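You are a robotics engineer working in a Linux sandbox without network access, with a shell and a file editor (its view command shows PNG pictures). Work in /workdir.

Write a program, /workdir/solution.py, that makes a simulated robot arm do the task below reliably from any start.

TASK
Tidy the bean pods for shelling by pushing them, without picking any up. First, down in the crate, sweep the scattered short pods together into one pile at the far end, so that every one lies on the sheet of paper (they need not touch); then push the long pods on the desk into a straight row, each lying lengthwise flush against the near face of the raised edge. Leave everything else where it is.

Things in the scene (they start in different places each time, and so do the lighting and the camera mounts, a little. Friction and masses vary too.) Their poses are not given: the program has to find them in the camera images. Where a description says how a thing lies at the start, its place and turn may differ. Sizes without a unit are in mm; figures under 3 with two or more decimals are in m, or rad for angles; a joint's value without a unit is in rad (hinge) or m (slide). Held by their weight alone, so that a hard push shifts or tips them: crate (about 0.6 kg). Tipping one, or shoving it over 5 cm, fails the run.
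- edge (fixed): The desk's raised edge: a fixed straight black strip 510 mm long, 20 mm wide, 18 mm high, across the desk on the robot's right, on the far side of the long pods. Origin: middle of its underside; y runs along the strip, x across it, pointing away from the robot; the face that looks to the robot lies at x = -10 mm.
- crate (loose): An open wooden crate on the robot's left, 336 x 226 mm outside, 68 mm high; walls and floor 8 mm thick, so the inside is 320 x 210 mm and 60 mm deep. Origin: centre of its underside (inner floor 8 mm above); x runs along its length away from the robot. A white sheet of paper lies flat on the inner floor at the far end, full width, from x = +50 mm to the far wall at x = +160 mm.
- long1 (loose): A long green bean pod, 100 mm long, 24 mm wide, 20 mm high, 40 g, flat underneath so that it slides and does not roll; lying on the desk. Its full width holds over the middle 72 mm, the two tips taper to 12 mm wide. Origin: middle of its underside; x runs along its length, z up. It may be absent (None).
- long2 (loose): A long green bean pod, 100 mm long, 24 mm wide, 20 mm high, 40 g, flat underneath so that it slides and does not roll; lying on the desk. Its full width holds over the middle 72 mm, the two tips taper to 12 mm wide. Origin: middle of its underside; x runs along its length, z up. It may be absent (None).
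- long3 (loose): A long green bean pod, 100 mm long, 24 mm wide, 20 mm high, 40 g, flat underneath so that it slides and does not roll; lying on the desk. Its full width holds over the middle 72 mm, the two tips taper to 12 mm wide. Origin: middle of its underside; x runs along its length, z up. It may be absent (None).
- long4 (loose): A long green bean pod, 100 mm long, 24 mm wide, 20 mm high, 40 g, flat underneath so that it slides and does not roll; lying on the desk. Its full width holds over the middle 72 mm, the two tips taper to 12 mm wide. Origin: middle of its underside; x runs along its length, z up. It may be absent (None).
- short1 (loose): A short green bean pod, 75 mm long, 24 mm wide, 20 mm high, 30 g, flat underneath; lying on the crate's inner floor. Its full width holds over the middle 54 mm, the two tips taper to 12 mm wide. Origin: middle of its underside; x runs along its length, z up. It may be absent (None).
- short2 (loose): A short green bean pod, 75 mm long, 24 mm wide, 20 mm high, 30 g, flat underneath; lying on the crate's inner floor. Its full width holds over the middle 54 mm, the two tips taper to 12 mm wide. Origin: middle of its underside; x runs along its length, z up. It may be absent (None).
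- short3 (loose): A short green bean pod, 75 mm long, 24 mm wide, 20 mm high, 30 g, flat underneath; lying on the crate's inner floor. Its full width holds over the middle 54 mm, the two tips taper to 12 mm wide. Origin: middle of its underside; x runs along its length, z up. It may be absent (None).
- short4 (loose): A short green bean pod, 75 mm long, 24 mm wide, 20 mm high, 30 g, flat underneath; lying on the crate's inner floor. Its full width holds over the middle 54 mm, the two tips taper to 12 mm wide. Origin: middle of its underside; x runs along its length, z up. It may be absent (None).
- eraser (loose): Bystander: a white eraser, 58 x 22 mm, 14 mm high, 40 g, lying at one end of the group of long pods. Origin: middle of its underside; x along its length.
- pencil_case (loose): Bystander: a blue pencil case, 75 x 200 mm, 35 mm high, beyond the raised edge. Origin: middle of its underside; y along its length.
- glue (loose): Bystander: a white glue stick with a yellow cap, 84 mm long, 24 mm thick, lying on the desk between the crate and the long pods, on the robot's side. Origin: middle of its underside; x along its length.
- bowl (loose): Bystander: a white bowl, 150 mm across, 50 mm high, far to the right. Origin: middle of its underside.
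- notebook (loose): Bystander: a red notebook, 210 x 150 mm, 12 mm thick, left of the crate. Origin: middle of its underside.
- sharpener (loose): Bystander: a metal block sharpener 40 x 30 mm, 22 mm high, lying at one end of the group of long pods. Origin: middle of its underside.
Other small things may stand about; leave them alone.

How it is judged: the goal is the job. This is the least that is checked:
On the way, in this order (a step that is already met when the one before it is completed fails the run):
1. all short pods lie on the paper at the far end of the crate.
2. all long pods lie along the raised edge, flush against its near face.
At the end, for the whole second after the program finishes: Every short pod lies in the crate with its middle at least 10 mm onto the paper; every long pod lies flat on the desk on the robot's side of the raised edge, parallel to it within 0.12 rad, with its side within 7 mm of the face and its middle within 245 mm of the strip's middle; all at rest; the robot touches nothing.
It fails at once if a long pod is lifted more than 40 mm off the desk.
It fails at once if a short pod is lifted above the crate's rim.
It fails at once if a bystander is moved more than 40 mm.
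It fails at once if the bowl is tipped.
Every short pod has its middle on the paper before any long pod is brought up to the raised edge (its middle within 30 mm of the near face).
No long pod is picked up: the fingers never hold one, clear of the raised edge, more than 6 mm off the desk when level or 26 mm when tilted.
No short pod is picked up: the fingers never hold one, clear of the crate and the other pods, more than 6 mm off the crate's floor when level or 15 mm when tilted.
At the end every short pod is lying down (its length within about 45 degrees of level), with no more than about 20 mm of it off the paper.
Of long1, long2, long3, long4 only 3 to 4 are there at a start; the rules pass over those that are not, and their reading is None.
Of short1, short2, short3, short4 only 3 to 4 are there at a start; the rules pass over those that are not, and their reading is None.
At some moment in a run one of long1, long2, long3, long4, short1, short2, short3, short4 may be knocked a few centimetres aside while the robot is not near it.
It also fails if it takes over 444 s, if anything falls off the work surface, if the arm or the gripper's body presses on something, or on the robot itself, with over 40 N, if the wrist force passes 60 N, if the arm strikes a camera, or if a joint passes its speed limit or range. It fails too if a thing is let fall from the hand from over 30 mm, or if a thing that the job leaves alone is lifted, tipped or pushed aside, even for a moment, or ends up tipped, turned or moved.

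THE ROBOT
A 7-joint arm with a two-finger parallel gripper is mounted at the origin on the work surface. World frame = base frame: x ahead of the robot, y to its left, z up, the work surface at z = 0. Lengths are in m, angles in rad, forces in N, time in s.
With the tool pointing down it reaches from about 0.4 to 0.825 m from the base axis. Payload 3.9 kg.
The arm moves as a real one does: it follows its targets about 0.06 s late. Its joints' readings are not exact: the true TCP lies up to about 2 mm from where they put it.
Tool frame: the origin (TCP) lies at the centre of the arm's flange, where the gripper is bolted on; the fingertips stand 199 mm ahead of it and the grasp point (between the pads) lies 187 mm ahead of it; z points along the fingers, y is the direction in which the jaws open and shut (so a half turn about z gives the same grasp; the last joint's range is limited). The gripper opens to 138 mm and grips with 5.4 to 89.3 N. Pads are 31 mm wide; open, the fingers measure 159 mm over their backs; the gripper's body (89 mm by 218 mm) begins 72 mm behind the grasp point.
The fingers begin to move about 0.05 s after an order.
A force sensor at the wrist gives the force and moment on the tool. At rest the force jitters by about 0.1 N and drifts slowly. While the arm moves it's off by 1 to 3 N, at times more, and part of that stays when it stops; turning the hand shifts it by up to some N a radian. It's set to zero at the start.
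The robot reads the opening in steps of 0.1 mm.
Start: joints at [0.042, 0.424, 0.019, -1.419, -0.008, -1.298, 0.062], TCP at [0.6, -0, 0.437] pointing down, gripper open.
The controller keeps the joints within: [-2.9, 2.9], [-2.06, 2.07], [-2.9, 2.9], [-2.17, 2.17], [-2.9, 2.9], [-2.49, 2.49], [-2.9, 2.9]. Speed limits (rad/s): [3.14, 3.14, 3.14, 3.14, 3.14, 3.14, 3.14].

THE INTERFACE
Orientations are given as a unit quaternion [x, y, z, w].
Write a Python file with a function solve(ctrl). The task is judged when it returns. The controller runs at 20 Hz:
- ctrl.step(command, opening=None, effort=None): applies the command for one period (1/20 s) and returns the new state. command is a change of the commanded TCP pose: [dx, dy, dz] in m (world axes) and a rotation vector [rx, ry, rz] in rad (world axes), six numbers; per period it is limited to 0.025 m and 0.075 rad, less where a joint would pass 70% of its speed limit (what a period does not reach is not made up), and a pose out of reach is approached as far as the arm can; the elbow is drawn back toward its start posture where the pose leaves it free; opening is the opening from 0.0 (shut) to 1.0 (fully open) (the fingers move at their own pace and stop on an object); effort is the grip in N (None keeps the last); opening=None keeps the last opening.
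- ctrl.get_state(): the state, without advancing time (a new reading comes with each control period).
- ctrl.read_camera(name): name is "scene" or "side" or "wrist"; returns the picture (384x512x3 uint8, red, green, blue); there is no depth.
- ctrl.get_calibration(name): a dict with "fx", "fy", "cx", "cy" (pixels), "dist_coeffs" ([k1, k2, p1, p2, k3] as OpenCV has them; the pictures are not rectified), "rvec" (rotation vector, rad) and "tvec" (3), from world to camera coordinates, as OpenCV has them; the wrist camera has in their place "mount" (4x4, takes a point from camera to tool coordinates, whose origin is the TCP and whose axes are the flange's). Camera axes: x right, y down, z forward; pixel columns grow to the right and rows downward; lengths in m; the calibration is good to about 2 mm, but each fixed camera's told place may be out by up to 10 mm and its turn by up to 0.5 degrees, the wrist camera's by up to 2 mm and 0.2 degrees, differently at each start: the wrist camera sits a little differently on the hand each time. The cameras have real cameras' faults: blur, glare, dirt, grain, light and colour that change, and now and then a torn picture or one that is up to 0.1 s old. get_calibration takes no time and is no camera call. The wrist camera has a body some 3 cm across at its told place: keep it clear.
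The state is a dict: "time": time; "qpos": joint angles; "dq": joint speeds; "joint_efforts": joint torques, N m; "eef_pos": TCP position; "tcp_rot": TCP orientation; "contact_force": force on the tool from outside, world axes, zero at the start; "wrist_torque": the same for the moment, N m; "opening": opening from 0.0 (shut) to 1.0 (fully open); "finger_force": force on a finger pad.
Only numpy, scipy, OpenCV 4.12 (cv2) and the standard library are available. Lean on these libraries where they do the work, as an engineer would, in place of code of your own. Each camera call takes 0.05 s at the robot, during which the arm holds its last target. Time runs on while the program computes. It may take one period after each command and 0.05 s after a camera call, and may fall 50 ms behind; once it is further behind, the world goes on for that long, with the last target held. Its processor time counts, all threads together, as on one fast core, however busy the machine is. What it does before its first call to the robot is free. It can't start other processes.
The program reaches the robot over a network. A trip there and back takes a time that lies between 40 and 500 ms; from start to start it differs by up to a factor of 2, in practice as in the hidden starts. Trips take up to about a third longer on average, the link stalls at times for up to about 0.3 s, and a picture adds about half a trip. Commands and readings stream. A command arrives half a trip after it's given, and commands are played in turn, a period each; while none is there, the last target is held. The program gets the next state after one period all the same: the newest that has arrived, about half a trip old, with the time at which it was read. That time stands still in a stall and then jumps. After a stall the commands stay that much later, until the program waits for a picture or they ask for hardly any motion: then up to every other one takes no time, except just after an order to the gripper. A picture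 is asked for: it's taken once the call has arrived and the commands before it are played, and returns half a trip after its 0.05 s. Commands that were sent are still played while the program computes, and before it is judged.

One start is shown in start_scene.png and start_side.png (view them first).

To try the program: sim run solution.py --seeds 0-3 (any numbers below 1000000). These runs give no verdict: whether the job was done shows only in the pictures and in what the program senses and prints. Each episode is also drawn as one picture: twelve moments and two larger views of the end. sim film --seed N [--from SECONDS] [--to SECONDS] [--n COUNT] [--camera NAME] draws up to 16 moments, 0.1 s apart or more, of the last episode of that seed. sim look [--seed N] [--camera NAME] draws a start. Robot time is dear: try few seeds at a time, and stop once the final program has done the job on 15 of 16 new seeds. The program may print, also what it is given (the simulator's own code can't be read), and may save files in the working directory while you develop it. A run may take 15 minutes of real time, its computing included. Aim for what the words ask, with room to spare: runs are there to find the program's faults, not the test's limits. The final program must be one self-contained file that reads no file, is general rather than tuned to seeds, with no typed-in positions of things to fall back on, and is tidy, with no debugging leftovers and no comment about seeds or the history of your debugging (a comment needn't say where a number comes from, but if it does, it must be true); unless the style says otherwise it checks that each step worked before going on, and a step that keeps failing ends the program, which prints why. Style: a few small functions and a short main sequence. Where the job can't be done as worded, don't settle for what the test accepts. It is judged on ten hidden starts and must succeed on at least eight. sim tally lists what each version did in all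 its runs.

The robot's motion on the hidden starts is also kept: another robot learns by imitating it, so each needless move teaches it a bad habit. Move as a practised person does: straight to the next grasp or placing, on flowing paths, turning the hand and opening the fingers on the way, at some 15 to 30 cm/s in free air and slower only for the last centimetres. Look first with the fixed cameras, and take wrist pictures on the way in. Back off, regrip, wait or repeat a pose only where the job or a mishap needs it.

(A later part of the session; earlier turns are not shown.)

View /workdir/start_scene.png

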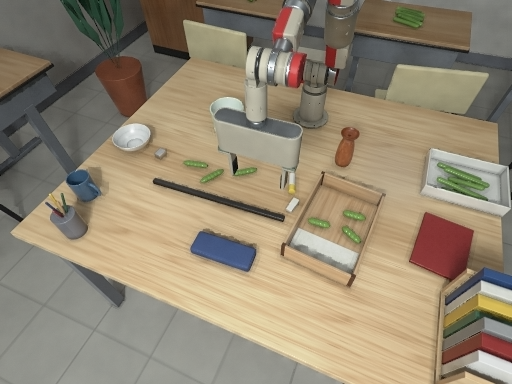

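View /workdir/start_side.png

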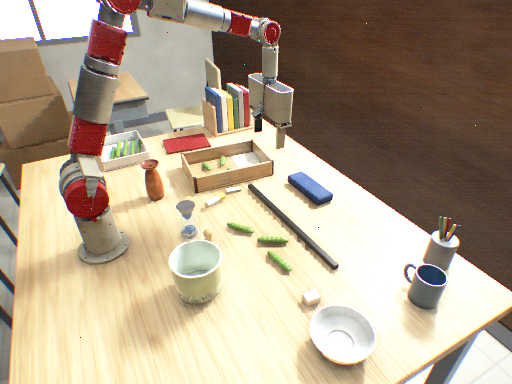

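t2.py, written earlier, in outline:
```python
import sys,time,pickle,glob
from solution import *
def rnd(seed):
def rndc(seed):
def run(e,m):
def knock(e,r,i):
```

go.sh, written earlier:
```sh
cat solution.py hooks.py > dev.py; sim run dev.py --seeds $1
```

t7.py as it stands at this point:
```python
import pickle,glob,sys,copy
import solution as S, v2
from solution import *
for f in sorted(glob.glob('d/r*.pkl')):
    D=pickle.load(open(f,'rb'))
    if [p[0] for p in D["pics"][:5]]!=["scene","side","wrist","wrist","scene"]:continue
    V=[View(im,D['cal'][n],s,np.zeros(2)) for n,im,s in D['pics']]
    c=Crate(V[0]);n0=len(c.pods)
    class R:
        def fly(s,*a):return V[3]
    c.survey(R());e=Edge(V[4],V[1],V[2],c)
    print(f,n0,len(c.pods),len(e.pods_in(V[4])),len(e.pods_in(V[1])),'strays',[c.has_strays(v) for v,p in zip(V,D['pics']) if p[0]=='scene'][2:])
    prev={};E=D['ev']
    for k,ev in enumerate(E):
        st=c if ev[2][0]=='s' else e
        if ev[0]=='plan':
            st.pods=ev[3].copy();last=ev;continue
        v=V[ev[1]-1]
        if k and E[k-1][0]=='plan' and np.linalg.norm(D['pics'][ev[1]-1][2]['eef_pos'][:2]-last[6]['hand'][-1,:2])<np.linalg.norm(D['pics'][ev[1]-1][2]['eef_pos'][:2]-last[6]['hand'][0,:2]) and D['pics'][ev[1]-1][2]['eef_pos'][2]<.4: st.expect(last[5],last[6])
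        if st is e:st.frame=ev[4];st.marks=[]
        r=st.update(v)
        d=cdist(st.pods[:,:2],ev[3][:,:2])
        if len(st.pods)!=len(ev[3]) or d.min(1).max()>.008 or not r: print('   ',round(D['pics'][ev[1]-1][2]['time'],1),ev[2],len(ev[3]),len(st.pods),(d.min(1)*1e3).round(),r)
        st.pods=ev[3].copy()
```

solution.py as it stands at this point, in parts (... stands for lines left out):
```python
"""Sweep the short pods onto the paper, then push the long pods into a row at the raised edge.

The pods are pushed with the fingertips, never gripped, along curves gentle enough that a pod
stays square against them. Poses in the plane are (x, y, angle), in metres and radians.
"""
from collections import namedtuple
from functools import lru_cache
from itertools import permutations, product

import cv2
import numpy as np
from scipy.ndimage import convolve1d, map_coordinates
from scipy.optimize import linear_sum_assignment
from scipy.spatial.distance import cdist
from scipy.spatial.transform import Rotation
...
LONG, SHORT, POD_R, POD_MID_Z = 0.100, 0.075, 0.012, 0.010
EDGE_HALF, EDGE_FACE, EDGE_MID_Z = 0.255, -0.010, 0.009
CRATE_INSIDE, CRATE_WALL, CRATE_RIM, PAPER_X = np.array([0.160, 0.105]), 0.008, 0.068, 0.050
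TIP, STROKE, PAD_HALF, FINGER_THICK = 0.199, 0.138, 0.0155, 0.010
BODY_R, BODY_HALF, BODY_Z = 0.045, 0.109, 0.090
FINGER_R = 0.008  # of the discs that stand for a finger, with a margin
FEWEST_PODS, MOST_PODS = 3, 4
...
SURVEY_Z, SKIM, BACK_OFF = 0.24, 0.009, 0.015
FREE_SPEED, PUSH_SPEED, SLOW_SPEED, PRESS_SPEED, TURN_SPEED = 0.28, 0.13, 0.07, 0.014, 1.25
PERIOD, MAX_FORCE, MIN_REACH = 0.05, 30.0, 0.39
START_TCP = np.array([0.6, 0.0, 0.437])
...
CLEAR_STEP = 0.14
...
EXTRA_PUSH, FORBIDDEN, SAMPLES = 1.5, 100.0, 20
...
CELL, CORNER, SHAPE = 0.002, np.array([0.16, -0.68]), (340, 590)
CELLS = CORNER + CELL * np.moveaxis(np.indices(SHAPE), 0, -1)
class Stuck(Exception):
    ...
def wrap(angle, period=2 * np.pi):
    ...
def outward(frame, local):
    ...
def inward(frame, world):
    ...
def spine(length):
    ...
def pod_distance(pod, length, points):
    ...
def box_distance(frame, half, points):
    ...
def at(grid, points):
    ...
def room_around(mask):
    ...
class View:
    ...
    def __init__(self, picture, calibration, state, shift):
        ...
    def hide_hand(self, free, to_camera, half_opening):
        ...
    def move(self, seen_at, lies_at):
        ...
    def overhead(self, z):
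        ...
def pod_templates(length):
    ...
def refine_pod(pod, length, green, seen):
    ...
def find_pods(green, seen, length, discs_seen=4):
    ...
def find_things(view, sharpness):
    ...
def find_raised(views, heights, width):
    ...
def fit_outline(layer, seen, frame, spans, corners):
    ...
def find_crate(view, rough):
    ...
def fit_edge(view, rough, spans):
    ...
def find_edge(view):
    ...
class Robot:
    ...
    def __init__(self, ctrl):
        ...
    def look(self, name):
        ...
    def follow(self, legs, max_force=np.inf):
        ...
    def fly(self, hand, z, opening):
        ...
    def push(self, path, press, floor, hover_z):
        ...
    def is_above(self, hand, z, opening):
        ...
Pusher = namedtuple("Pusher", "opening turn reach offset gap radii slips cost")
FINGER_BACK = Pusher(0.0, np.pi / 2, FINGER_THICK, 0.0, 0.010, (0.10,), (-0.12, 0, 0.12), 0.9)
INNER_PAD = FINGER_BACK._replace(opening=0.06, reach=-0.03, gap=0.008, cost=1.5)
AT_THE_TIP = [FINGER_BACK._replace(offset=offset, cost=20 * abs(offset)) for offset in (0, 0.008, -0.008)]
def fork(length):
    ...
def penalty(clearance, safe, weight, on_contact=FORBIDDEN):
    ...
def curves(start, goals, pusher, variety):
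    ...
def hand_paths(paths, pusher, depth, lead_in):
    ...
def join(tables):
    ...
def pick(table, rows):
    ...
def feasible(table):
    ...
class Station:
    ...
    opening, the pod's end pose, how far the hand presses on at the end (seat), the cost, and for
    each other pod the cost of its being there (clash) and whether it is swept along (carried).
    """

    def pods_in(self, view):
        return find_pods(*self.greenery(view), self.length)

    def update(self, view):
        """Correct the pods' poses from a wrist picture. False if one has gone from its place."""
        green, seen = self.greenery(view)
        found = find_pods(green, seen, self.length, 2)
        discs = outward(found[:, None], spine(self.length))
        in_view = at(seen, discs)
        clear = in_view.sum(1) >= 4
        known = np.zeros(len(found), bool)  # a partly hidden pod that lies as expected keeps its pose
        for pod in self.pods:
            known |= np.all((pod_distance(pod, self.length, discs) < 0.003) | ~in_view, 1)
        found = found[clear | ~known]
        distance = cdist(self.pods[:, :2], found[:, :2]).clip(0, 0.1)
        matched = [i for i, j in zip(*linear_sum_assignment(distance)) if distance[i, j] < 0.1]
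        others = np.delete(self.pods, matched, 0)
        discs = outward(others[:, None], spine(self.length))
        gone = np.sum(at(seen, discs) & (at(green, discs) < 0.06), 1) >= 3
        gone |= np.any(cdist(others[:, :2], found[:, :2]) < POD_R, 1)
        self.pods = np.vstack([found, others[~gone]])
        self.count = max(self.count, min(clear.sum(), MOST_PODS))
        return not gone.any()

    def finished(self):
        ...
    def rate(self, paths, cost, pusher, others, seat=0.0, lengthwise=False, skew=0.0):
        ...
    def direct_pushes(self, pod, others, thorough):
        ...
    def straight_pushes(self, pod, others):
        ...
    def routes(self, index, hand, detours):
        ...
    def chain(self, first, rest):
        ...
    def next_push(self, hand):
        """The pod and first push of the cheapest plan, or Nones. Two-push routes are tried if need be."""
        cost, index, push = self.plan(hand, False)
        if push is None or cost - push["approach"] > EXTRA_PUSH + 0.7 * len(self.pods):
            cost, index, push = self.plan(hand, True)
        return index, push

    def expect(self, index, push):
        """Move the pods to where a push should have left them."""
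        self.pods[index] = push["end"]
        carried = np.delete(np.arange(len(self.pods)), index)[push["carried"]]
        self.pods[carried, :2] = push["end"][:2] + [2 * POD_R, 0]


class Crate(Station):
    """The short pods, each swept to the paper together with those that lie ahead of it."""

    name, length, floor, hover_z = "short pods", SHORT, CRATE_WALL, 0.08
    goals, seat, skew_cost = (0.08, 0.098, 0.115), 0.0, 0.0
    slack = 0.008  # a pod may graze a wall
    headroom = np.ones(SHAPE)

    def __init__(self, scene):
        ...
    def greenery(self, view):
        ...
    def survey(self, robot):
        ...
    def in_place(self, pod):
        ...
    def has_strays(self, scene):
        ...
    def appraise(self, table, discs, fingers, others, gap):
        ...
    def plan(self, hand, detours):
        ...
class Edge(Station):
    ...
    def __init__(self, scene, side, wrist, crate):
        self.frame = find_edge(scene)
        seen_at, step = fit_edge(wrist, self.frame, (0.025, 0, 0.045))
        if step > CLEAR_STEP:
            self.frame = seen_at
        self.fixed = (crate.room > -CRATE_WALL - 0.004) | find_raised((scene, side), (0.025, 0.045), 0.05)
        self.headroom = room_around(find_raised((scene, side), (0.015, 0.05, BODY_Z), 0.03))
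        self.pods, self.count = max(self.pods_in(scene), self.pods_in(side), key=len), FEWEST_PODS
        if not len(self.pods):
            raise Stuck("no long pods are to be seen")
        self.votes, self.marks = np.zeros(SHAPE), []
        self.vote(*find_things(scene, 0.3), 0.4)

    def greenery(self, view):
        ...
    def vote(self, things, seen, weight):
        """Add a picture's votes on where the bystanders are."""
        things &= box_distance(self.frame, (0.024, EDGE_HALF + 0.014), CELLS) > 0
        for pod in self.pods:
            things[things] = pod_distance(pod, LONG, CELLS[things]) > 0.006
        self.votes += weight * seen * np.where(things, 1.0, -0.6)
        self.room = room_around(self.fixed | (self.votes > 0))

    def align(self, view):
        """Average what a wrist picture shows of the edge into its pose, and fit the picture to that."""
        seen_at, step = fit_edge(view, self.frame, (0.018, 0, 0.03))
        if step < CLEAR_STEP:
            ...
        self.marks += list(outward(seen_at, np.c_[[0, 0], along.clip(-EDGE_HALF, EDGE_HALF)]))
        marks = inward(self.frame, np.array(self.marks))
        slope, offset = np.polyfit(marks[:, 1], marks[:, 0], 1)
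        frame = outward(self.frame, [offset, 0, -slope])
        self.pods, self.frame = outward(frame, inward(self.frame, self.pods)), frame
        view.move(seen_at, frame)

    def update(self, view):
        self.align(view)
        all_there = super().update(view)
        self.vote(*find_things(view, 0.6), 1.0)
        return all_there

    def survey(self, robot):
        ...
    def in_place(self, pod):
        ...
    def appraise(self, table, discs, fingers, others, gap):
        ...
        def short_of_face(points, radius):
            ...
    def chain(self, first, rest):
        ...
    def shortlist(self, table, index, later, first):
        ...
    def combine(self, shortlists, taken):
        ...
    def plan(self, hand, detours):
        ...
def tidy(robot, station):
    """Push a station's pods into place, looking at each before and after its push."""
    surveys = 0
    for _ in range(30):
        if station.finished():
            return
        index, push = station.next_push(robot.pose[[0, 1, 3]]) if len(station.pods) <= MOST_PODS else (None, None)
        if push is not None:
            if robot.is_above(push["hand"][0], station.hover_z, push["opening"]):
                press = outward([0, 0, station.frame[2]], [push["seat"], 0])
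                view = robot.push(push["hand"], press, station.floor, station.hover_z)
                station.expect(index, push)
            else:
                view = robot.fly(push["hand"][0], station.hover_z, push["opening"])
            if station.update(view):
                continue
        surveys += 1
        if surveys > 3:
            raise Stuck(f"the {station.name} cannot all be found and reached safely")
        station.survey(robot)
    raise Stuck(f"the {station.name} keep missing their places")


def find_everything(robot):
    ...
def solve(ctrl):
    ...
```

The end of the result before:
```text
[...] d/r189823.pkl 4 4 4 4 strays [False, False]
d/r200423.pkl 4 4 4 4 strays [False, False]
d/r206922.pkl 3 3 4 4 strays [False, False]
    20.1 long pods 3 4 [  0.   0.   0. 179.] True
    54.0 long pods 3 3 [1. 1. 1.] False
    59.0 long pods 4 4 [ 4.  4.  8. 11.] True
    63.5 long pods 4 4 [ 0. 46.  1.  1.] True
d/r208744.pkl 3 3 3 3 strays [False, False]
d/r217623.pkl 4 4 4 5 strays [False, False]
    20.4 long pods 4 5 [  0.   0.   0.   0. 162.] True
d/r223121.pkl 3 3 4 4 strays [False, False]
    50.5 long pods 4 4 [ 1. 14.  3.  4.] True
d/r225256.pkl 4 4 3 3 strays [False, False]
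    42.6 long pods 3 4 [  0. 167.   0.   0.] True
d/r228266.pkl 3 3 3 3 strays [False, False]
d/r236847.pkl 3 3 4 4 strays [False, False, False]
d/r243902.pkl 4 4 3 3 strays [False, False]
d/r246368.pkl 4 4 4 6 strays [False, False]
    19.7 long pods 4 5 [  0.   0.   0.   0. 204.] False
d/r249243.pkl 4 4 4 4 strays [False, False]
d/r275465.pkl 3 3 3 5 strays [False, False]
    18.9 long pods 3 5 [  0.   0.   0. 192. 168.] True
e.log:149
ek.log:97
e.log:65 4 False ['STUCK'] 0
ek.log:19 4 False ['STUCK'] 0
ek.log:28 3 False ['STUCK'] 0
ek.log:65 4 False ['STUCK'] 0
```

```bash
cd /workdir && sed -i 's/max(self.pods_in(scene), self.pods_in(side), key=len), FEWEST/self.pods_in(scene), FEWEST/' solution.py && python3 t7.py | grep -B1 '^  '; python3 show.py d/r225256.pkl a.png
```

View /workdir/a.png

```text
d/r206922.pkl 3 3 4 4 strays [False, False]
    20.1 long pods 3 4 [  0.   0.   0. 179.] True
    54.0 long pods 3 3 [1. 1. 1.] False
    59.0 long pods 4 4 [ 4.  4.  8. 11.] True
    63.5 long pods 4 4 [ 0. 46.  1.  1.] True
--
d/r223121.pkl 3 3 4 4 strays [False, False]
    50.5 long pods 4 4 [ 1. 14.  3.  4.] True
d/r225256.pkl 4 4 3 3 strays [False, False]
    42.6 long pods 3 4 [  0. 167.   0.   0.] True
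```

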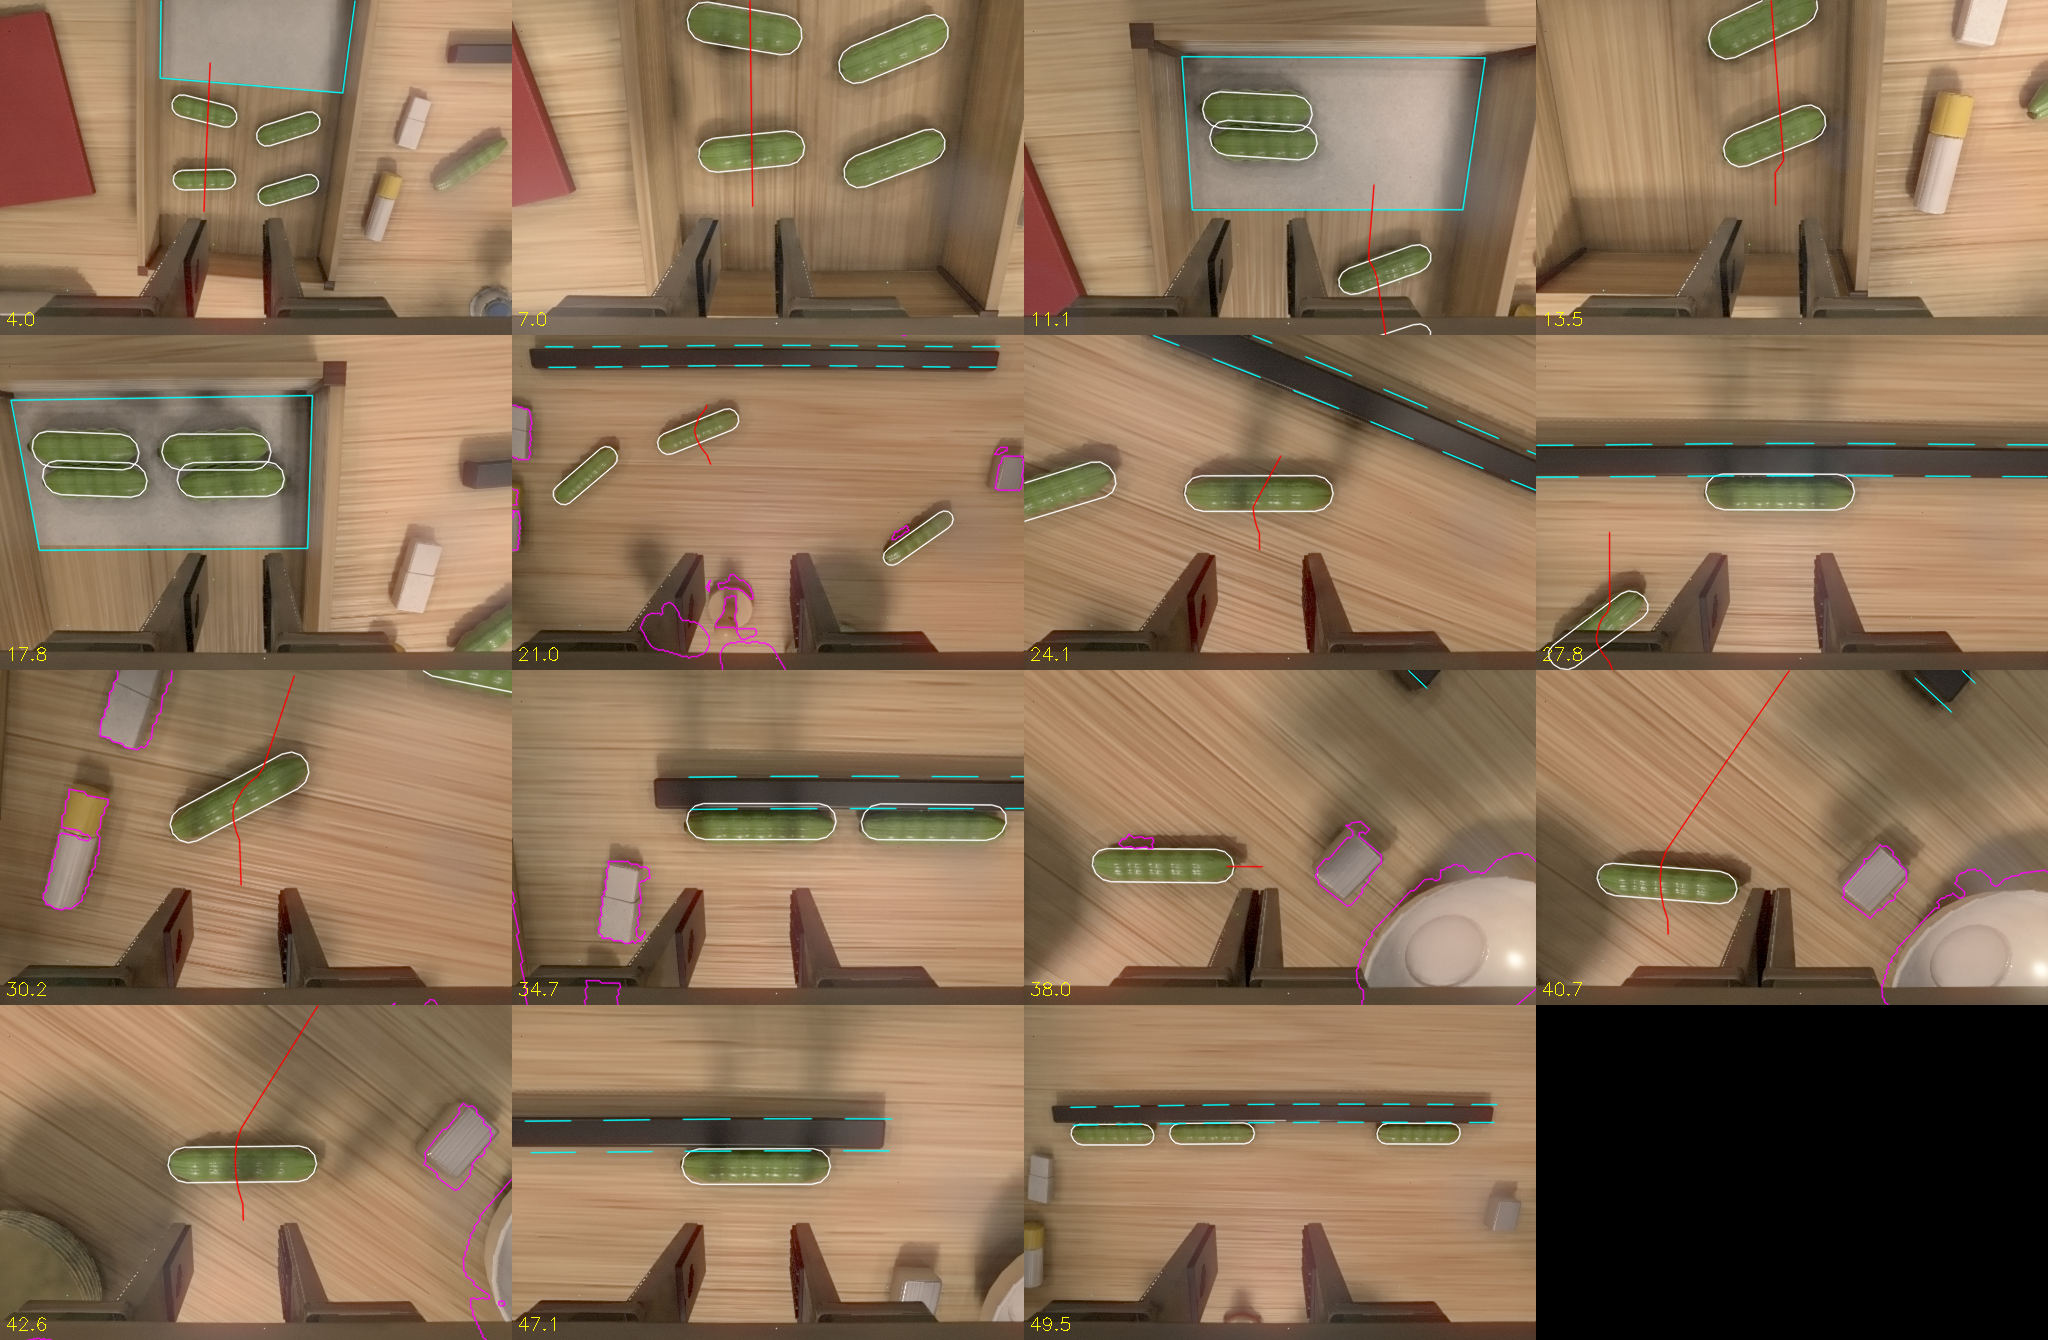

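```bash
cd /workdir && cp solution.py /tmp/sol.py && sed 's/^        found = found\[clear | ~known\]/        [print("      partial",bool(k),m.sum(),np.median(at(green,d)[m]).round(2),cv2.blur(green,(5,5)).max().round(2)) for d,m,c,k in zip(discs,in_view,clear,known) if not c]\n&/' /tmp/sol.py > sol_p.py && sed 's/^from solution/from sol_p/' t7.py > t7p.py && python3 t7p.py | grep partial | sort | awk '{printf "%s %s %s %s | ",$2,$3,$4,$5}'
```

```text
False 3 0.09 0.43 | False 3 0.36 0.42 | False 3 0.41 0.45 | True 2 0.18 0.47 | True 2 0.37 0.4 | True 2 0.37 0.4 | True 2 0.37 0.43 | True 2 0.39 0.41 | True 2 0.41 0.44 | True 2 0.41 0.46 | True 2 0.42 0.43 | True 2 0.42 0.44 | True 2 0.42 0.45 | True 2 0.44 0.44 | True 2 0.47 0.49 | True 3 0.24 0.41 | True 3 0.31 0.49 | True 3 0.34 0.41 | True 3 0.35 0.45 | True 3 0.36 0.39 | True 3 0.36 0.4 | True 3 0.37 0.4 | True 3 0.38 0.41 | True 3 0.38 0.42 | True 3 0.4 0.43 | True 3 0.4 0.46 | True 3 0.41 0.43 | True 3 0.41 0.43 | True 3 0.41 0.44 | True 3 0.41 0.46 | True 3 0.41 0.48 | True 3 0.42 0.43 | True 3 0.42 0.43 | True 3 0.42 0.44 | True 3 0.42 0.44 | True 3 0.42 0.45 | True 3 0.42 0.45 | True 3 0.42 0.46 | True 3 0.43 0.44 | True 3 0.44 0.46 | True 3 0.45 0.46 | True 3 0.45 0.52 | True 3 0.46 0.51 | True 3 0.48 0.48 | True 3 0.49 0.51 |
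```

```bash
cd /workdir && python3 - <<'E'
s=open('solution.py').read()
def rep(a,b):
    global s
    assert s.count(a)==1,a
    s=s.replace(a,b)
a=s.index("    def update(self, view):\n        \"\"\"Correct the pods' poses");b=s.index("        distance = cdist(self.pods")
s=s[:a]+'''    def sightings(self, green, seen):
        """The pods in full view, and the partly hidden ones that are plainly green and not as expected."""
        found = find_pods(green, seen, self.length, 2)
        discs = outward(found[:, None], spine(self.length))
        hidden = ~at(seen, discs)
        whole = hidden.sum(1) <= 1
        news = np.all((at(green, discs) > 0.15) | hidden, 1)
        for pod in self.pods:
            news &= np.any((pod_distance(pod, self.length, discs) > 0.003) & ~hidden, 1)
        self.count = max(self.count, min(whole.sum(), MOST_PODS))
        return found[whole | news]

    def update(self, view):
        """Correct the pods' poses from a wrist picture. False if one has gone from its place."""
        green, seen = self.greenery(view)
        found = self.sightings(green, seen)
'''+s[b:]
rep("        self.count = max(self.count, min(clear.sum(), MOST_PODS))\n","")
rep('''        for pod in self.pods:
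            things[things] = pod_distance(pod, LONG, CELLS[things]) > 0.006
        self.votes += weight * seen * np.where(things, 1.0, -0.6)
        self.room = room_around(self.fixed | (self.votes > 0))
''','''        self.votes += weight * seen * np.where(things, 1.0, -0.6)
        for pod in self.pods:  # what shows right beside a pod is its shadow
            voted = self.votes > 0
            self.votes[voted] *= pod_distance(pod, LONG, CELLS[voted]) > 0.006
        solid = cv2.morphologyEx(np.uint8(self.votes > 0), cv2.MORPH_OPEN, np.ones((3, 3))) > 0
        self.room = room_around(self.fixed | solid)
''')
open('solution.py','w').write(s)
E
python3 t7.py | grep -B1 '^  '
cat > t8.py <<'E'
import pickle,sys
from solution import *
import t2
D=pickle.load(open('d/r206922.pkl','rb'));I=[]
for ev in D['ev']:
    if ev[0]=='plan' and ev[2][0]=='l':
        t=D['pics'][ev[1]-1][2]['time']
        if not any(abs(t-x)<.2 for x in (39.55,44.4,49.15,56.25,66.25)):continue
        e=Edge.__new__(Edge);e.frame=ev[4];e.pods=ev[3].copy();e.room=room_around(ev[7]);e.headroom=np.ones(SHAPE);e.count=4
        log,T,img=t2.run(e,ev[7]);print(round(t,1),log,e.finished(),inward(e.frame,e.pods).round(3).tolist());I.append(img)
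I+=[0*I[0]]*(6-len(I));cv2.imwrite('a.png',np.vstack([np.hstack(I[:3]),np.hstack(I[3:6])]))
E
python3 t8.py
```

View /workdir/a.png

```text
d/r206922.pkl 3 3 4 4 strays [False, False]
    20.1 long pods 3 4 [  0.   0.   0. 179.] True
    54.0 long pods 3 3 [1. 1. 1.] False
    59.0 long pods 4 4 [ 4.  4.  8. 11.] True
    63.5 long pods 4 4 [ 0. 46.  1.  1.] True
--
d/r223121.pkl 3 3 4 4 strays [False, False]
    50.5 long pods 4 4 [ 1. 14.  3.  4.] True
39.5 ['Bs6.5', 'Bs6.7', 'F3.6'] True [[-0.021, -0.104, 1.572], [-0.022, -0.215, 1.571], [-0.022, 0.138, 1.569], [-0.021, 0.01, 1.566]]
44.4 ['Bs6.5', 'F4.0'] True [[-0.022, -0.216, 1.571], [-0.021, -0.104, 1.572], [-0.022, 0.138, 1.569], [-0.021, 0.01, 1.566]]
49.1 ['STUCK'] False [[-0.029, -0.15, -1.381], [-0.029, -0.228, -1.345], [-0.022, 0.138, 1.569], [-0.021, 0.01, 1.566]]
56.2 ['STUCK'] False [[-0.02, 0.01, 1.573], [-0.02, -0.143, 1.559], [-0.02, 0.141, 1.566], [-0.099, -0.195, -0.07]]
66.2 ['STUCK'] False [[-0.027, -0.143, 1.573], [-0.062, -0.154, -1.422], [-0.02, 0.01, 1.573], [-0.02, 0.141, 1.566]]
```

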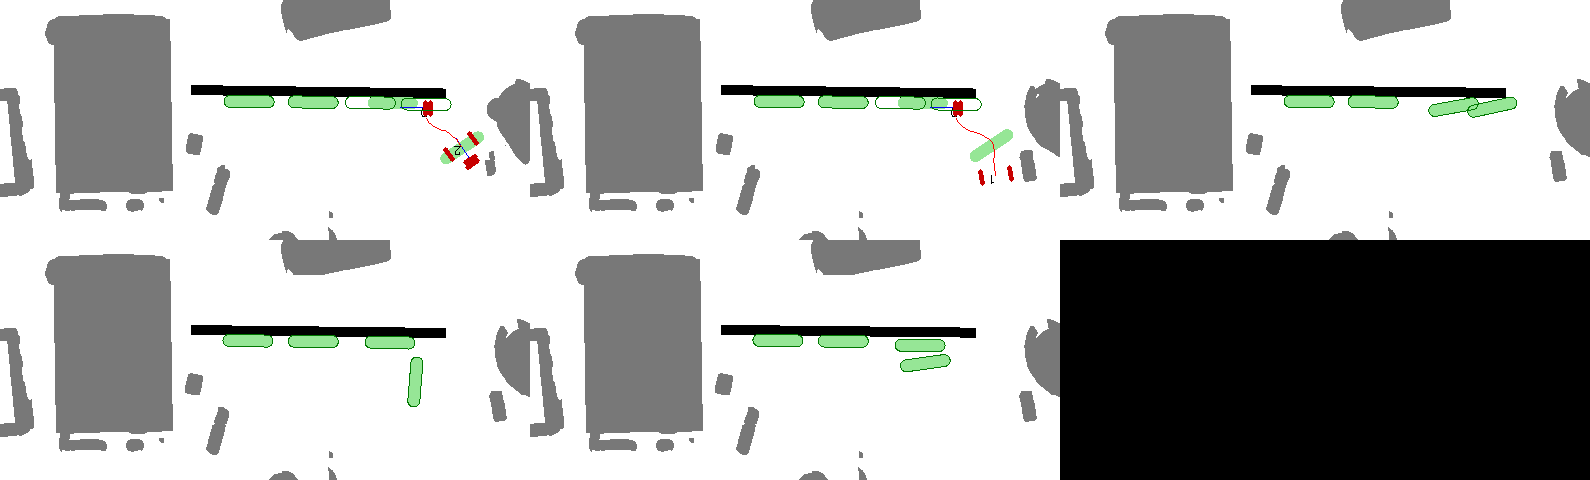

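```bash
cd /workdir && python3 - <<'E'
s=open('solution.py').read()
def rep(a,b):
    global s
    assert s.count(a)==1,a
    s=s.replace(a,b)
rep('''            cost, index, push = self.plan(hand, True)
        return index, push
''','''            cost, index, push = self.plan(hand, True)
        return self.untangle(hand) if push is None else (index, push)

    def untangle(self, hand):
        """Where there is no plan: a pod and a straight push of it after which there is one, or Nones."""
        trial = copy(self)
        for index in np.argsort([self.in_place(pod) for pod in self.pods]):
            shifts = self.straight_pushes(self.pods[index], np.delete(self.pods, index, 0))
            costs = shifts["cost"] + shifts["clash"].sum(1)
            for row in np.flatnonzero(costs < FORBIDDEN):
                trial.pods = self.pods.copy()
                trial.pods[index] = shifts["end"][row]
                cost, _, push = trial.plan(hand, True)
                costs[row] += FORBIDDEN if push is None else cost
            if np.any(costs < FORBIDDEN):
                return index, pick(shifts, costs.argmin())
        return None, None
''')
rep("from collections import namedtuple\n","from collections import namedtuple\nfrom copy import copy\n")
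open('solution.py','w').write(s)
E
sed -i 's/print(round(t,1),log,/print(round(t,1),log,round(T,1),/' t8.py; python3 t8.py; python3 t2.py e 65 66; for i in 19 28 65; do python3 t2.py ek $i $((i+1)); done; python3 t2.py ck 0 60 | grep -c True;python3 t2.py cb 0 60 | grep -c True
```

View /workdir/a.png

```text
39.5 ['Bs6.5', 'Bs6.7', 'F3.6'] 0.2 True [[-0.021, -0.104, 1.572], [-0.022, -0.215, 1.571], [-0.022, 0.138, 1.569], [-0.021, 0.01, 1.566]]
44.4 ['Bs6.5', 'F4.0'] 0.1 True [[-0.022, -0.216, 1.571], [-0.021, -0.104, 1.572], [-0.022, 0.138, 1.569], [-0.021, 0.01, 1.566]]
49.1 ['STUCK'] 0 False [[-0.029, -0.15, -1.381], [-0.029, -0.228, -1.345], [-0.022, 0.138, 1.569], [-0.021, 0.01, 1.566]]
56.2 ['Fs1.9', 'Bs6.3', 'F2.5'] 1.2 True [[-0.02, 0.01, 1.573], [-0.02, -0.098, 1.559], [-0.02, 0.141, 1.566], [-0.022, -0.205, 1.571]]
66.2 ['Bs2.1', 'Bs5.8', 'F1.9', 'F4.4'] 1.2 True [[-0.022, -0.223, 1.571], [-0.022, -0.106, 1.571], [-0.02, 0.01, 1.573], [-0.02, 0.141, 1.566]]
65 4 True ['Bs5.2', 'Hs43.1', 'F19.6', 'Bs8.7', 'F3.3', 'F2.1', 'F5.1'] 9.66
19 4 True ['Bs2.9', 'F3.0'] 0.2
28 3 True ['Bs3.7', 'Bs19.1', 'F1.8'] 0.47
65 4 True ['F1.6'] 0.01
60
60
```

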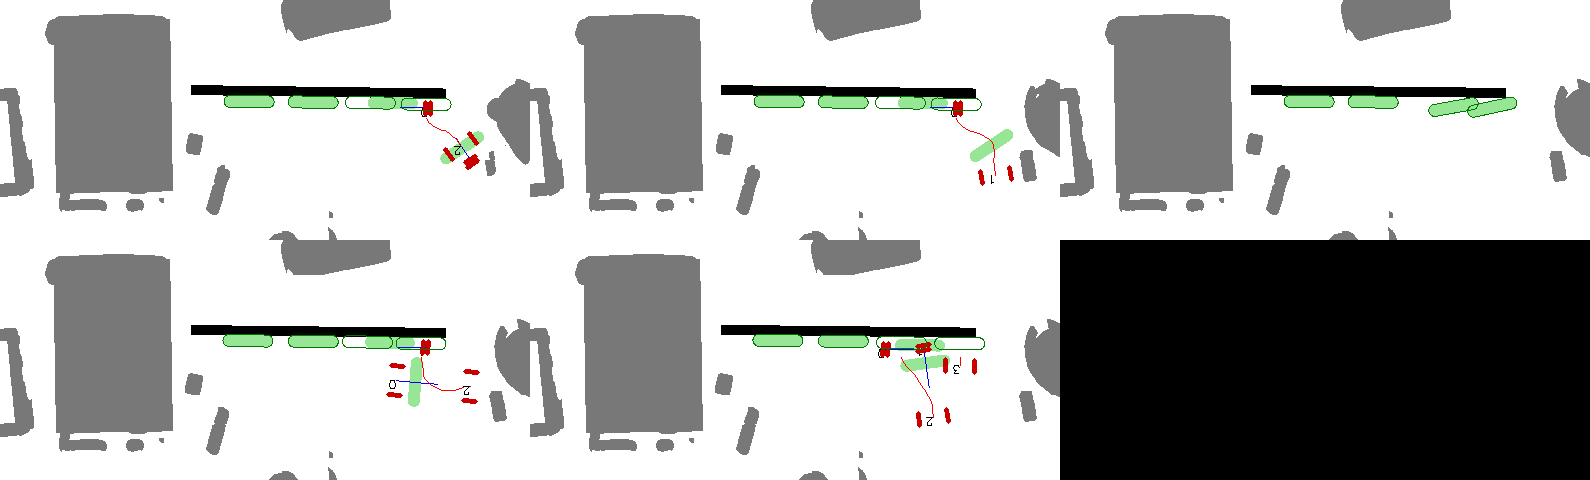

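```bash
cd /workdir && python3 - <<'E'
s=open('solution.py').read()
def rep(a,b):
    global s
    assert s.count(a)==1,a
    s=s.replace(a,b)
rep('''        cost, index, push = self.plan(hand, False)
''','''        if len(self.pods) > MOST_PODS or all(self.in_place(pod) for pod in self.pods):
            return None, None  # a pod is missing or counted twice
        cost, index, push = self.plan(hand, False)
''')
rep(" if len(station.pods) <= MOST_PODS else (None, None)","")
open('solution.py','w').write(s)
E
sh go.sh 110-110; sh go.sh 120-123 | tee run120.log
```

```text
seed 110: ran (50.98 s, 2.32 s of it while the program computed)
  peaks (forces smoothed over 0.04 s; joint_speed as a share of its limit): {'wrist_N': 6.09, 'joint_speed': 0.38}
  printed:
      3.6 look z0.24 short moved [10 12  9] n3 frame (547.0 273.0 0.01)[[-65, -52], [15, 50], [-71, 48]] 
      6.4 look z0.08 short moved [2 2 1] n3 frame (547.0 273.0 0.01) 
     10.6 PUSH F c1.0 turn 0.00 len 190 err(along,across,ang) (-7.7 -2.3 -0.05) now (100.3 38.9 -0.05) F [ 0. -0. -0.] n3 plan 0.20s 
     12.8 look z0.08 short moved [0 0 2] n3 frame (547.0 273.0 0.01) 
     17.1 PUSH F c0.9 turn 0.00 len 205 err(along,across,ang) (-3.4 2.8 0.03) now (112.2 -46.3 0.03) F [ 0.  0. -1.] n3 plan 0.08s 
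     20.3 look z0.24 long  moved [ 8  7  9 11] n4 frame (575.7 -146.2 -0.02)[[-203, -133], [-109, -283], [-100, 162], [-88, 21]] 
       scene crate [[109, -47], [98, 42]] wrist [[112, -46], [100, 44], [121, 53]]
     22.8 look z0.06 long  moved [0 0 4 4] n4 frame (576.2 -146.2 -0.02) 
     26.3 PUSH F c0.2 turn -0.43 len 82 err(along,across,ang) (-4.0 -0.7 -0.01) now (-20.8 27.6 -0.01) F [-0.  0. -0.] n4 plan 0.14s 
     28.7 look z0.06 long  moved [0 5 0 0] n4 frame (575.1 -146.2 -0.02) 
     32.2 PUSH B c1.1 turn 0.60 len 93 err(along,across,ang) (0.8 -0.4 -0.01) now (-21.6 146.0 -0.01) F [-0.  1. -1.] n4 plan 0.11s 
     35.3 look z0.06 long  moved [0 0 0 8] n4 frame (575.1 -146.2 -0.02) 
     40.1 PUSH F c4.6 turn -0.15 len 154 err(along,across,ang) (-10.2 -2.8 0.00) now (-20.5 -220.4 0.00) F [ 0.  0. -0.] n4 plan 0.41s 
     42.3 look z0.06 long  moved [0 0 0 4] n4 frame (575.7 -146.2 -0.01) 
     46.9 PUSH F c0.4 turn 0.53 len 208 err(along,across,ang) (-1.3 -1.5 0.00) now (-20.4 -95.2 0.00) F [-0. -0. -0.] n4 plan 0.05s 
     49.1 look z0.24 long  moved [0 1 2 3] n4 frame (575.6 -146.2 -0.01)[[-20, -95], [-20, 28], [-20, 149], [-21, -220]] 
       scene crate [[109, -47], [98, 42]] wrist [[112, -46], [100, 44], [121, 53]]
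    Done: 3 short pods on the paper, 4 long pods along the edge.
    d/r206922.pkl
seed 110 drawn, picture: /workdir/pics/film_38_110.png
1 run
seed 120: ran (57.41 s, 7.59 s of it while the program computed)
  peaks (forces smoothed over 0.04 s; joint_speed as a share of its limit): {'wrist_N': 11.48, 'joint_speed': 0.47}
  printed:
      3.9 look z0.24 short moved [5 5 4] n3 frame (488.1 245.6 -0.04)[[3, 48], [-3, -64], [-66, -61]] 
      6.8 look z0.08 short moved [2 2 2] n3 frame (488.1 245.6 -0.04) 
     11.0 PUSH F c1.5 turn 0.00 len 178 err(along,across,ang) (0.3 -4.3 -0.00) now (102.3 -60.7 -0.00) F [ 0. -0. -0.] n3 plan 0.17s 
     13.1 look z0.08 short moved [2 0 0] n3 frame (488.1 245.6 -0.04) 
     16.7 PUSH F c0.5 turn 0.27 len 129 err(along,across,ang) (1.7 -2.6 -0.03) now (117.6 25.2 -0.03) F [ 0.  0. -0.] n3 plan 0.05s 
     20.4 look z0.24 long  moved [3 1 6] n3 frame (580.8 -210.5 -0.00)[[-159, -223], [-142, 48], [-150, -99]] 
       scene crate [[114, 26], [99, -60]] wrist [[118, 25], [118, -63], [99, -61]]
     23.5 look z0.06 long  moved [0 1 4] n3 frame (580.8 -210.5 -0.00) 
     30.4 look z0.06 long  moved [ 0 11  8] n3 frame (580.8 -210.5 -0.00) 
     32.9 look z0.06 long  moved [6 0 0] n3 frame (580.8 -210.5 -0.00) 
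     35.0 look z0.06 long  moved [1 5 0] n3 frame (580.8 -210.5 -0.00) 
     39.4 PUSH F c0.4 turn 0.31 len 139 err(along,across,ang) (-1.6 0.6 0.00) now (-20.9 69.0 -0.00) F [ 0. -0. -1.] n3 plan 0.46s 
     41.9 look z0.06 long  moved [ 0 10  0] n3 frame (579.4 -210.5 -0.00) 
     46.3 PUSH F c0.5 turn 0.72 len 146 err(along,across,ang) (-7.7 -2.1 -0.01) now (-20.2 -81.4 -0.01) F [ 0. -0. -1.] n3 plan 0.08s 
     48.6 look z0.06 long  moved [0 0 6] n3 frame (579.6 -210.5 0.00) 
     52.9 PUSH F c4.4 turn -0.59 len 154 err(along,across,ang) (0.1 -2.4 -0.01) now (-20.6 -200.3 -0.01) F [ 0. -0. -1.] n3 plan 0.21s 
     55.4 look z0.24 long  moved [3 2 2] n3 frame (580.4 -210.5 0.00)[[-23, 70], [-23, -81], [-22, -200]] 
       scene crate [[114, 26], [99, -61]] wrist [[118, 25], [118, -63], [99, -61]]
    Done: 3 short pods on the paper, 3 long pods along the edge.
    d/r221739.pkl
seed 121: ran (47.28 s, 2.3 s of it while the program computed)
  peaks (forces smoothed over 0.04 s; joint_speed as a share of its limit): {'wrist_N': 12.3, 'joint_speed': 0.52}
  printed:
      4.3 look z0.24 short moved [12 14 11 13] n4 frame (472.1 234.0 -0.03)[[-65, -51], [-64, 54], [3, 58], [13, -61]] 
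      7.5 look z0.08 short moved [2 2 2 1] n4 frame (472.1 234.0 -0.03) 
     11.9 PUSH F c1.2 turn 0.00 len 186 err(along,across,ang) (5.1 -5.0 0.02) now (103.0 57.5 0.02) F [ 0. -0. -0.] n4 plan 0.30s 
     14.2 look z0.08 short moved [4 0 0 2] n4 frame (472.1 234.0 -0.03) 
     18.4 PUSH F c1.2 turn 0.00 len 178 err(along,across,ang) (0.3 -4.5 0.05) now (102.5 -51.4 0.05) F [ 0. -0. -0.] n4 plan 0.15s 
     21.6 look z0.24 long  moved [3 5 4] n3 frame (586.1 -201.9 0.00)[[-191, -185], [-162, 171], [-80, -32]] 
       scene crate [[100, 57], [99, -50]] wrist [[104, 59], [103, -51], [120, -58], [122, 58]]
     24.7 look z0.06 long  moved [0 0 4] n3 frame (585.6 -201.9 0.01) 
     28.2 PUSH F c0.1 turn -0.05 len 69 err(along,across,ang) (1.6 -1.1 0.01) now (-20.7 -26.9 0.01) F [ 1. -0. -0.] n3 plan 0.08s 
     30.8 look z0.06 long  moved [0 0 0] n3 frame (585.5 -201.9 0.00) 
     35.0 PUSH B c2.2 turn -0.39 len 156 err(along,across,ang) (5.1 1.2 -0.01) now (-23.2 148.9 -0.01) F [ 0. -0. -1.] n3 plan 0.06s 
     38.1 look z0.06 long  moved [0 0 3] n3 frame (585.5 -201.9 0.00) 
     42.6 PUSH F c0.3 turn -0.25 len 179 err(along,across,ang) (-4.9 -2.0 -0.00) now (-20.1 -186.7 -0.00) F [ 0. -0. -0.] n3 plan 0.03s 
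     45.1 look z0.24 long  moved [2 2 1] n3 frame (585.9 -201.9 0.00)[[-22, -187], [-22, -27], [-21, 149]] 
       scene crate [[100, 57], [99, -50]] wrist [[104, 59], [103, -51], [120, -58], [122, 58]]
    Done: 4 short pods on the paper, 3 long pods along the edge.
    d/r237809.pkl
seed 122: ran (48.86 s, 2.42 s of it while the program computed)
  peaks (forces smoothed over 0.04 s; joint_speed as a share of its limit): {'wrist_N': 6.04, 'joint_speed': 0.46}
  printed:
      3.6 look z0.24 short moved [5 8 9] n3 frame (498.2 283.3 -0.10)[[-60, 56], [-71, -49], [5, -59]] 
      6.3 look z0.08 short moved [2 2 2] n3 frame (498.2 283.3 -0.10) 
     10.4 PUSH F c1.1 turn 0.00 len 187 err(along,across,ang) (-4.0 -3.0 0.02) now (101.0 -53.6 0.02) F [ 0.  0. -0.] n3 plan 0.19s 
     12.5 look z0.08 short moved [0 0 2] n3 frame (498.2 283.3 -0.10) 
     16.6 PUSH F c0.6 turn 0.11 len 191 err(along,across,ang) (-0.7 1.0 -0.02) now (114.0 30.2 -0.02) F [ 0. -0. -1.] n3 plan 0.10s 
     20.0 look z0.24 long  moved [6 6 9] n3 frame (618.9 -209.4 -0.06)[[-102, -111], [-191, 21], [-120, 234]] 
       scene crate [[111, 29], [98, -53], [115, -55]] wrist [[114, 30], [119, -57], [99, -53]]
     22.9 look z0.06 long  moved [0 3 3] n3 frame (618.9 -209.4 -0.06) 
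     26.1 PUSH Bs c2.5 turn 0.00 len 70 err(along,across,ang) (0.9 1.3 -0.03) now (-83.0 281.3 -0.76) F [ 0. -0. -1.] n3 plan 0.48s 
     27.8 look z0.06 long  moved [2 0 0] n3 frame (618.9 -209.4 -0.06) 
     32.1 PUSH F c0.5 turn 0.76 len 137 err(along,across,ang) (6.9 -0.4 0.00) now (-19.3 203.8 -0.00) F [ 0. -0. -0.] n3 plan 0.07s 
     34.5 look z0.06 long  moved [0 5 3] n3 frame (617.5 -209.3 -0.06) 
     38.8 PUSH F c0.3 turn -0.27 len 181 err(along,across,ang) (2.8 -2.9 -0.01) now (-19.7 45.5 -0.01) F [ 1.  0. -1.] n3 plan 0.06s 
     41.0 look z0.06 long  moved [0 7 0] n3 frame (618.6 -209.4 -0.06) 
     44.7 PUSH F c0.2 turn -0.96 len 106 err(along,across,ang) (2.2 -1.7 -0.01) now (-20.5 -75.4 -0.01) F [ 1.  0. -0.] n3 plan 0.02s 
     46.9 look z0.24 long  moved [3 2 1] n3 frame (618.7 -209.4 -0.06)[[-19, 44], [-20, -73], [-20, 205]] 
       scene crate [[109, 44], [97, -50], [116, -36]] wrist [[114, 30], [119, -57], [99, -53]]
    Done: 3 short pods on the paper, 3 long pods along the edge.
    d/r236298.pkl
seed 123: ran (53.52 s, 2.46 s of it while the program computed)
  peaks (forces smoothed over 0.04 s; joint_speed as a share of its limit): {'wrist_N': 11.21, 'joint_speed': 0.36}
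  printed:
      4.1 look z0.24 short moved [9 6 8] n3 frame (483.0 333.3 -0.06)[[4, 57], [-58, 64], [12, -59]] 
      7.0 look z0.08 short moved [2 2 2] n3 frame (483.0 333.3 -0.06) 
     11.1 PUSH F c1.0 turn -0.28 len 170 err(along,across,ang) (0.4 -1.6 -0.01) now (99.6 41.6 -0.01) F [ 0. -0. -1.] n3 plan 0.16s 
     13.2 look z0.08 short moved [3 0 1] n3 frame (483.0 333.3 -0.06) 
     16.9 PUSH F c0.6 turn 0.00 len 127 err(along,across,ang) (-6.3 -0.1 0.03) now (115.1 -46.1 0.03) F [ 0. -0. -0.] n3 plan 0.06s 
     20.3 look z0.24 long  moved [4 3 3 5] n4 frame (633.9 -165.9 -0.07)[[-177, -236], [-192, -8], [-161, 107], [-198, -148]] 
       scene crate [[114, -46], [98, 41], [115, 41]] wrist [[115, -46], [101, 42], [123, 42]]
     23.3 look z0.06 long  moved [0 2 2 0] n4 frame (633.9 -165.9 -0.07) 
     27.7 PUSH F c0.4 turn -0.19 len 169 err(along,across,ang) (-0.8 1.5 -0.00) now (-20.3 164.9 -0.01) F [ 0. -0. -1.] n4 plan 0.19s 
     30.2 look z0.06 long  moved [0 4 0 2] n4 frame (631.9 -165.7 -0.06) 
     34.9 PUSH F c0.4 turn 0.11 len 195 err(along,across,ang) (0.8 -1.6 0.00) now (-20.2 49.6 0.00) F [ 0. -0. -1.] n4 plan 0.12s 
     37.6 look z0.06 long  moved [0 0 5 6] n4 frame (631.7 -165.7 -0.06) 
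     42.1 PUSH F c0.4 turn -0.22 len 174 err(along,across,ang) (-2.9 -2.7 -0.01) now (-20.3 -200.1 -0.01) F [ 0. -0. -0.] n4 plan 0.08s 
     44.3 look z0.06 long  moved [0 2 0 0] n4 frame (632.2 -165.8 -0.06) 
     49.3 PUSH F c0.6 turn 0.66 len 217 err(along,across,ang) (-3.9 -1.7 0.00) now (-20.3 -73.3 0.00) F [ 0. -0. -1.] n4 plan 0.06s 
     51.5 look z0.24 long  moved [1 1 1 0] n4 frame (632.2 -165.8 -0.06)[[-20, -74], [-20, 167], [-20, 50], [-20, -200]] 
       scene crate [[114, -46], [98, 41], [115, 41]] wrist [[115, -46], [101, 42], [123, 42]]
    Done: 3 short pods on the paper, 4 long pods along the edge.
    d/r172624.pkl
seed 120 drawn, picture: /workdir/pics/film_42_120.png
seed 121 drawn, picture: /workdir/pics/film_42_121.png
seed 122 drawn, picture: /workdir/pics/film_42_122.png
seed 123 drawn, picture: /workdir/pics/film_42_123.png
4 run
```

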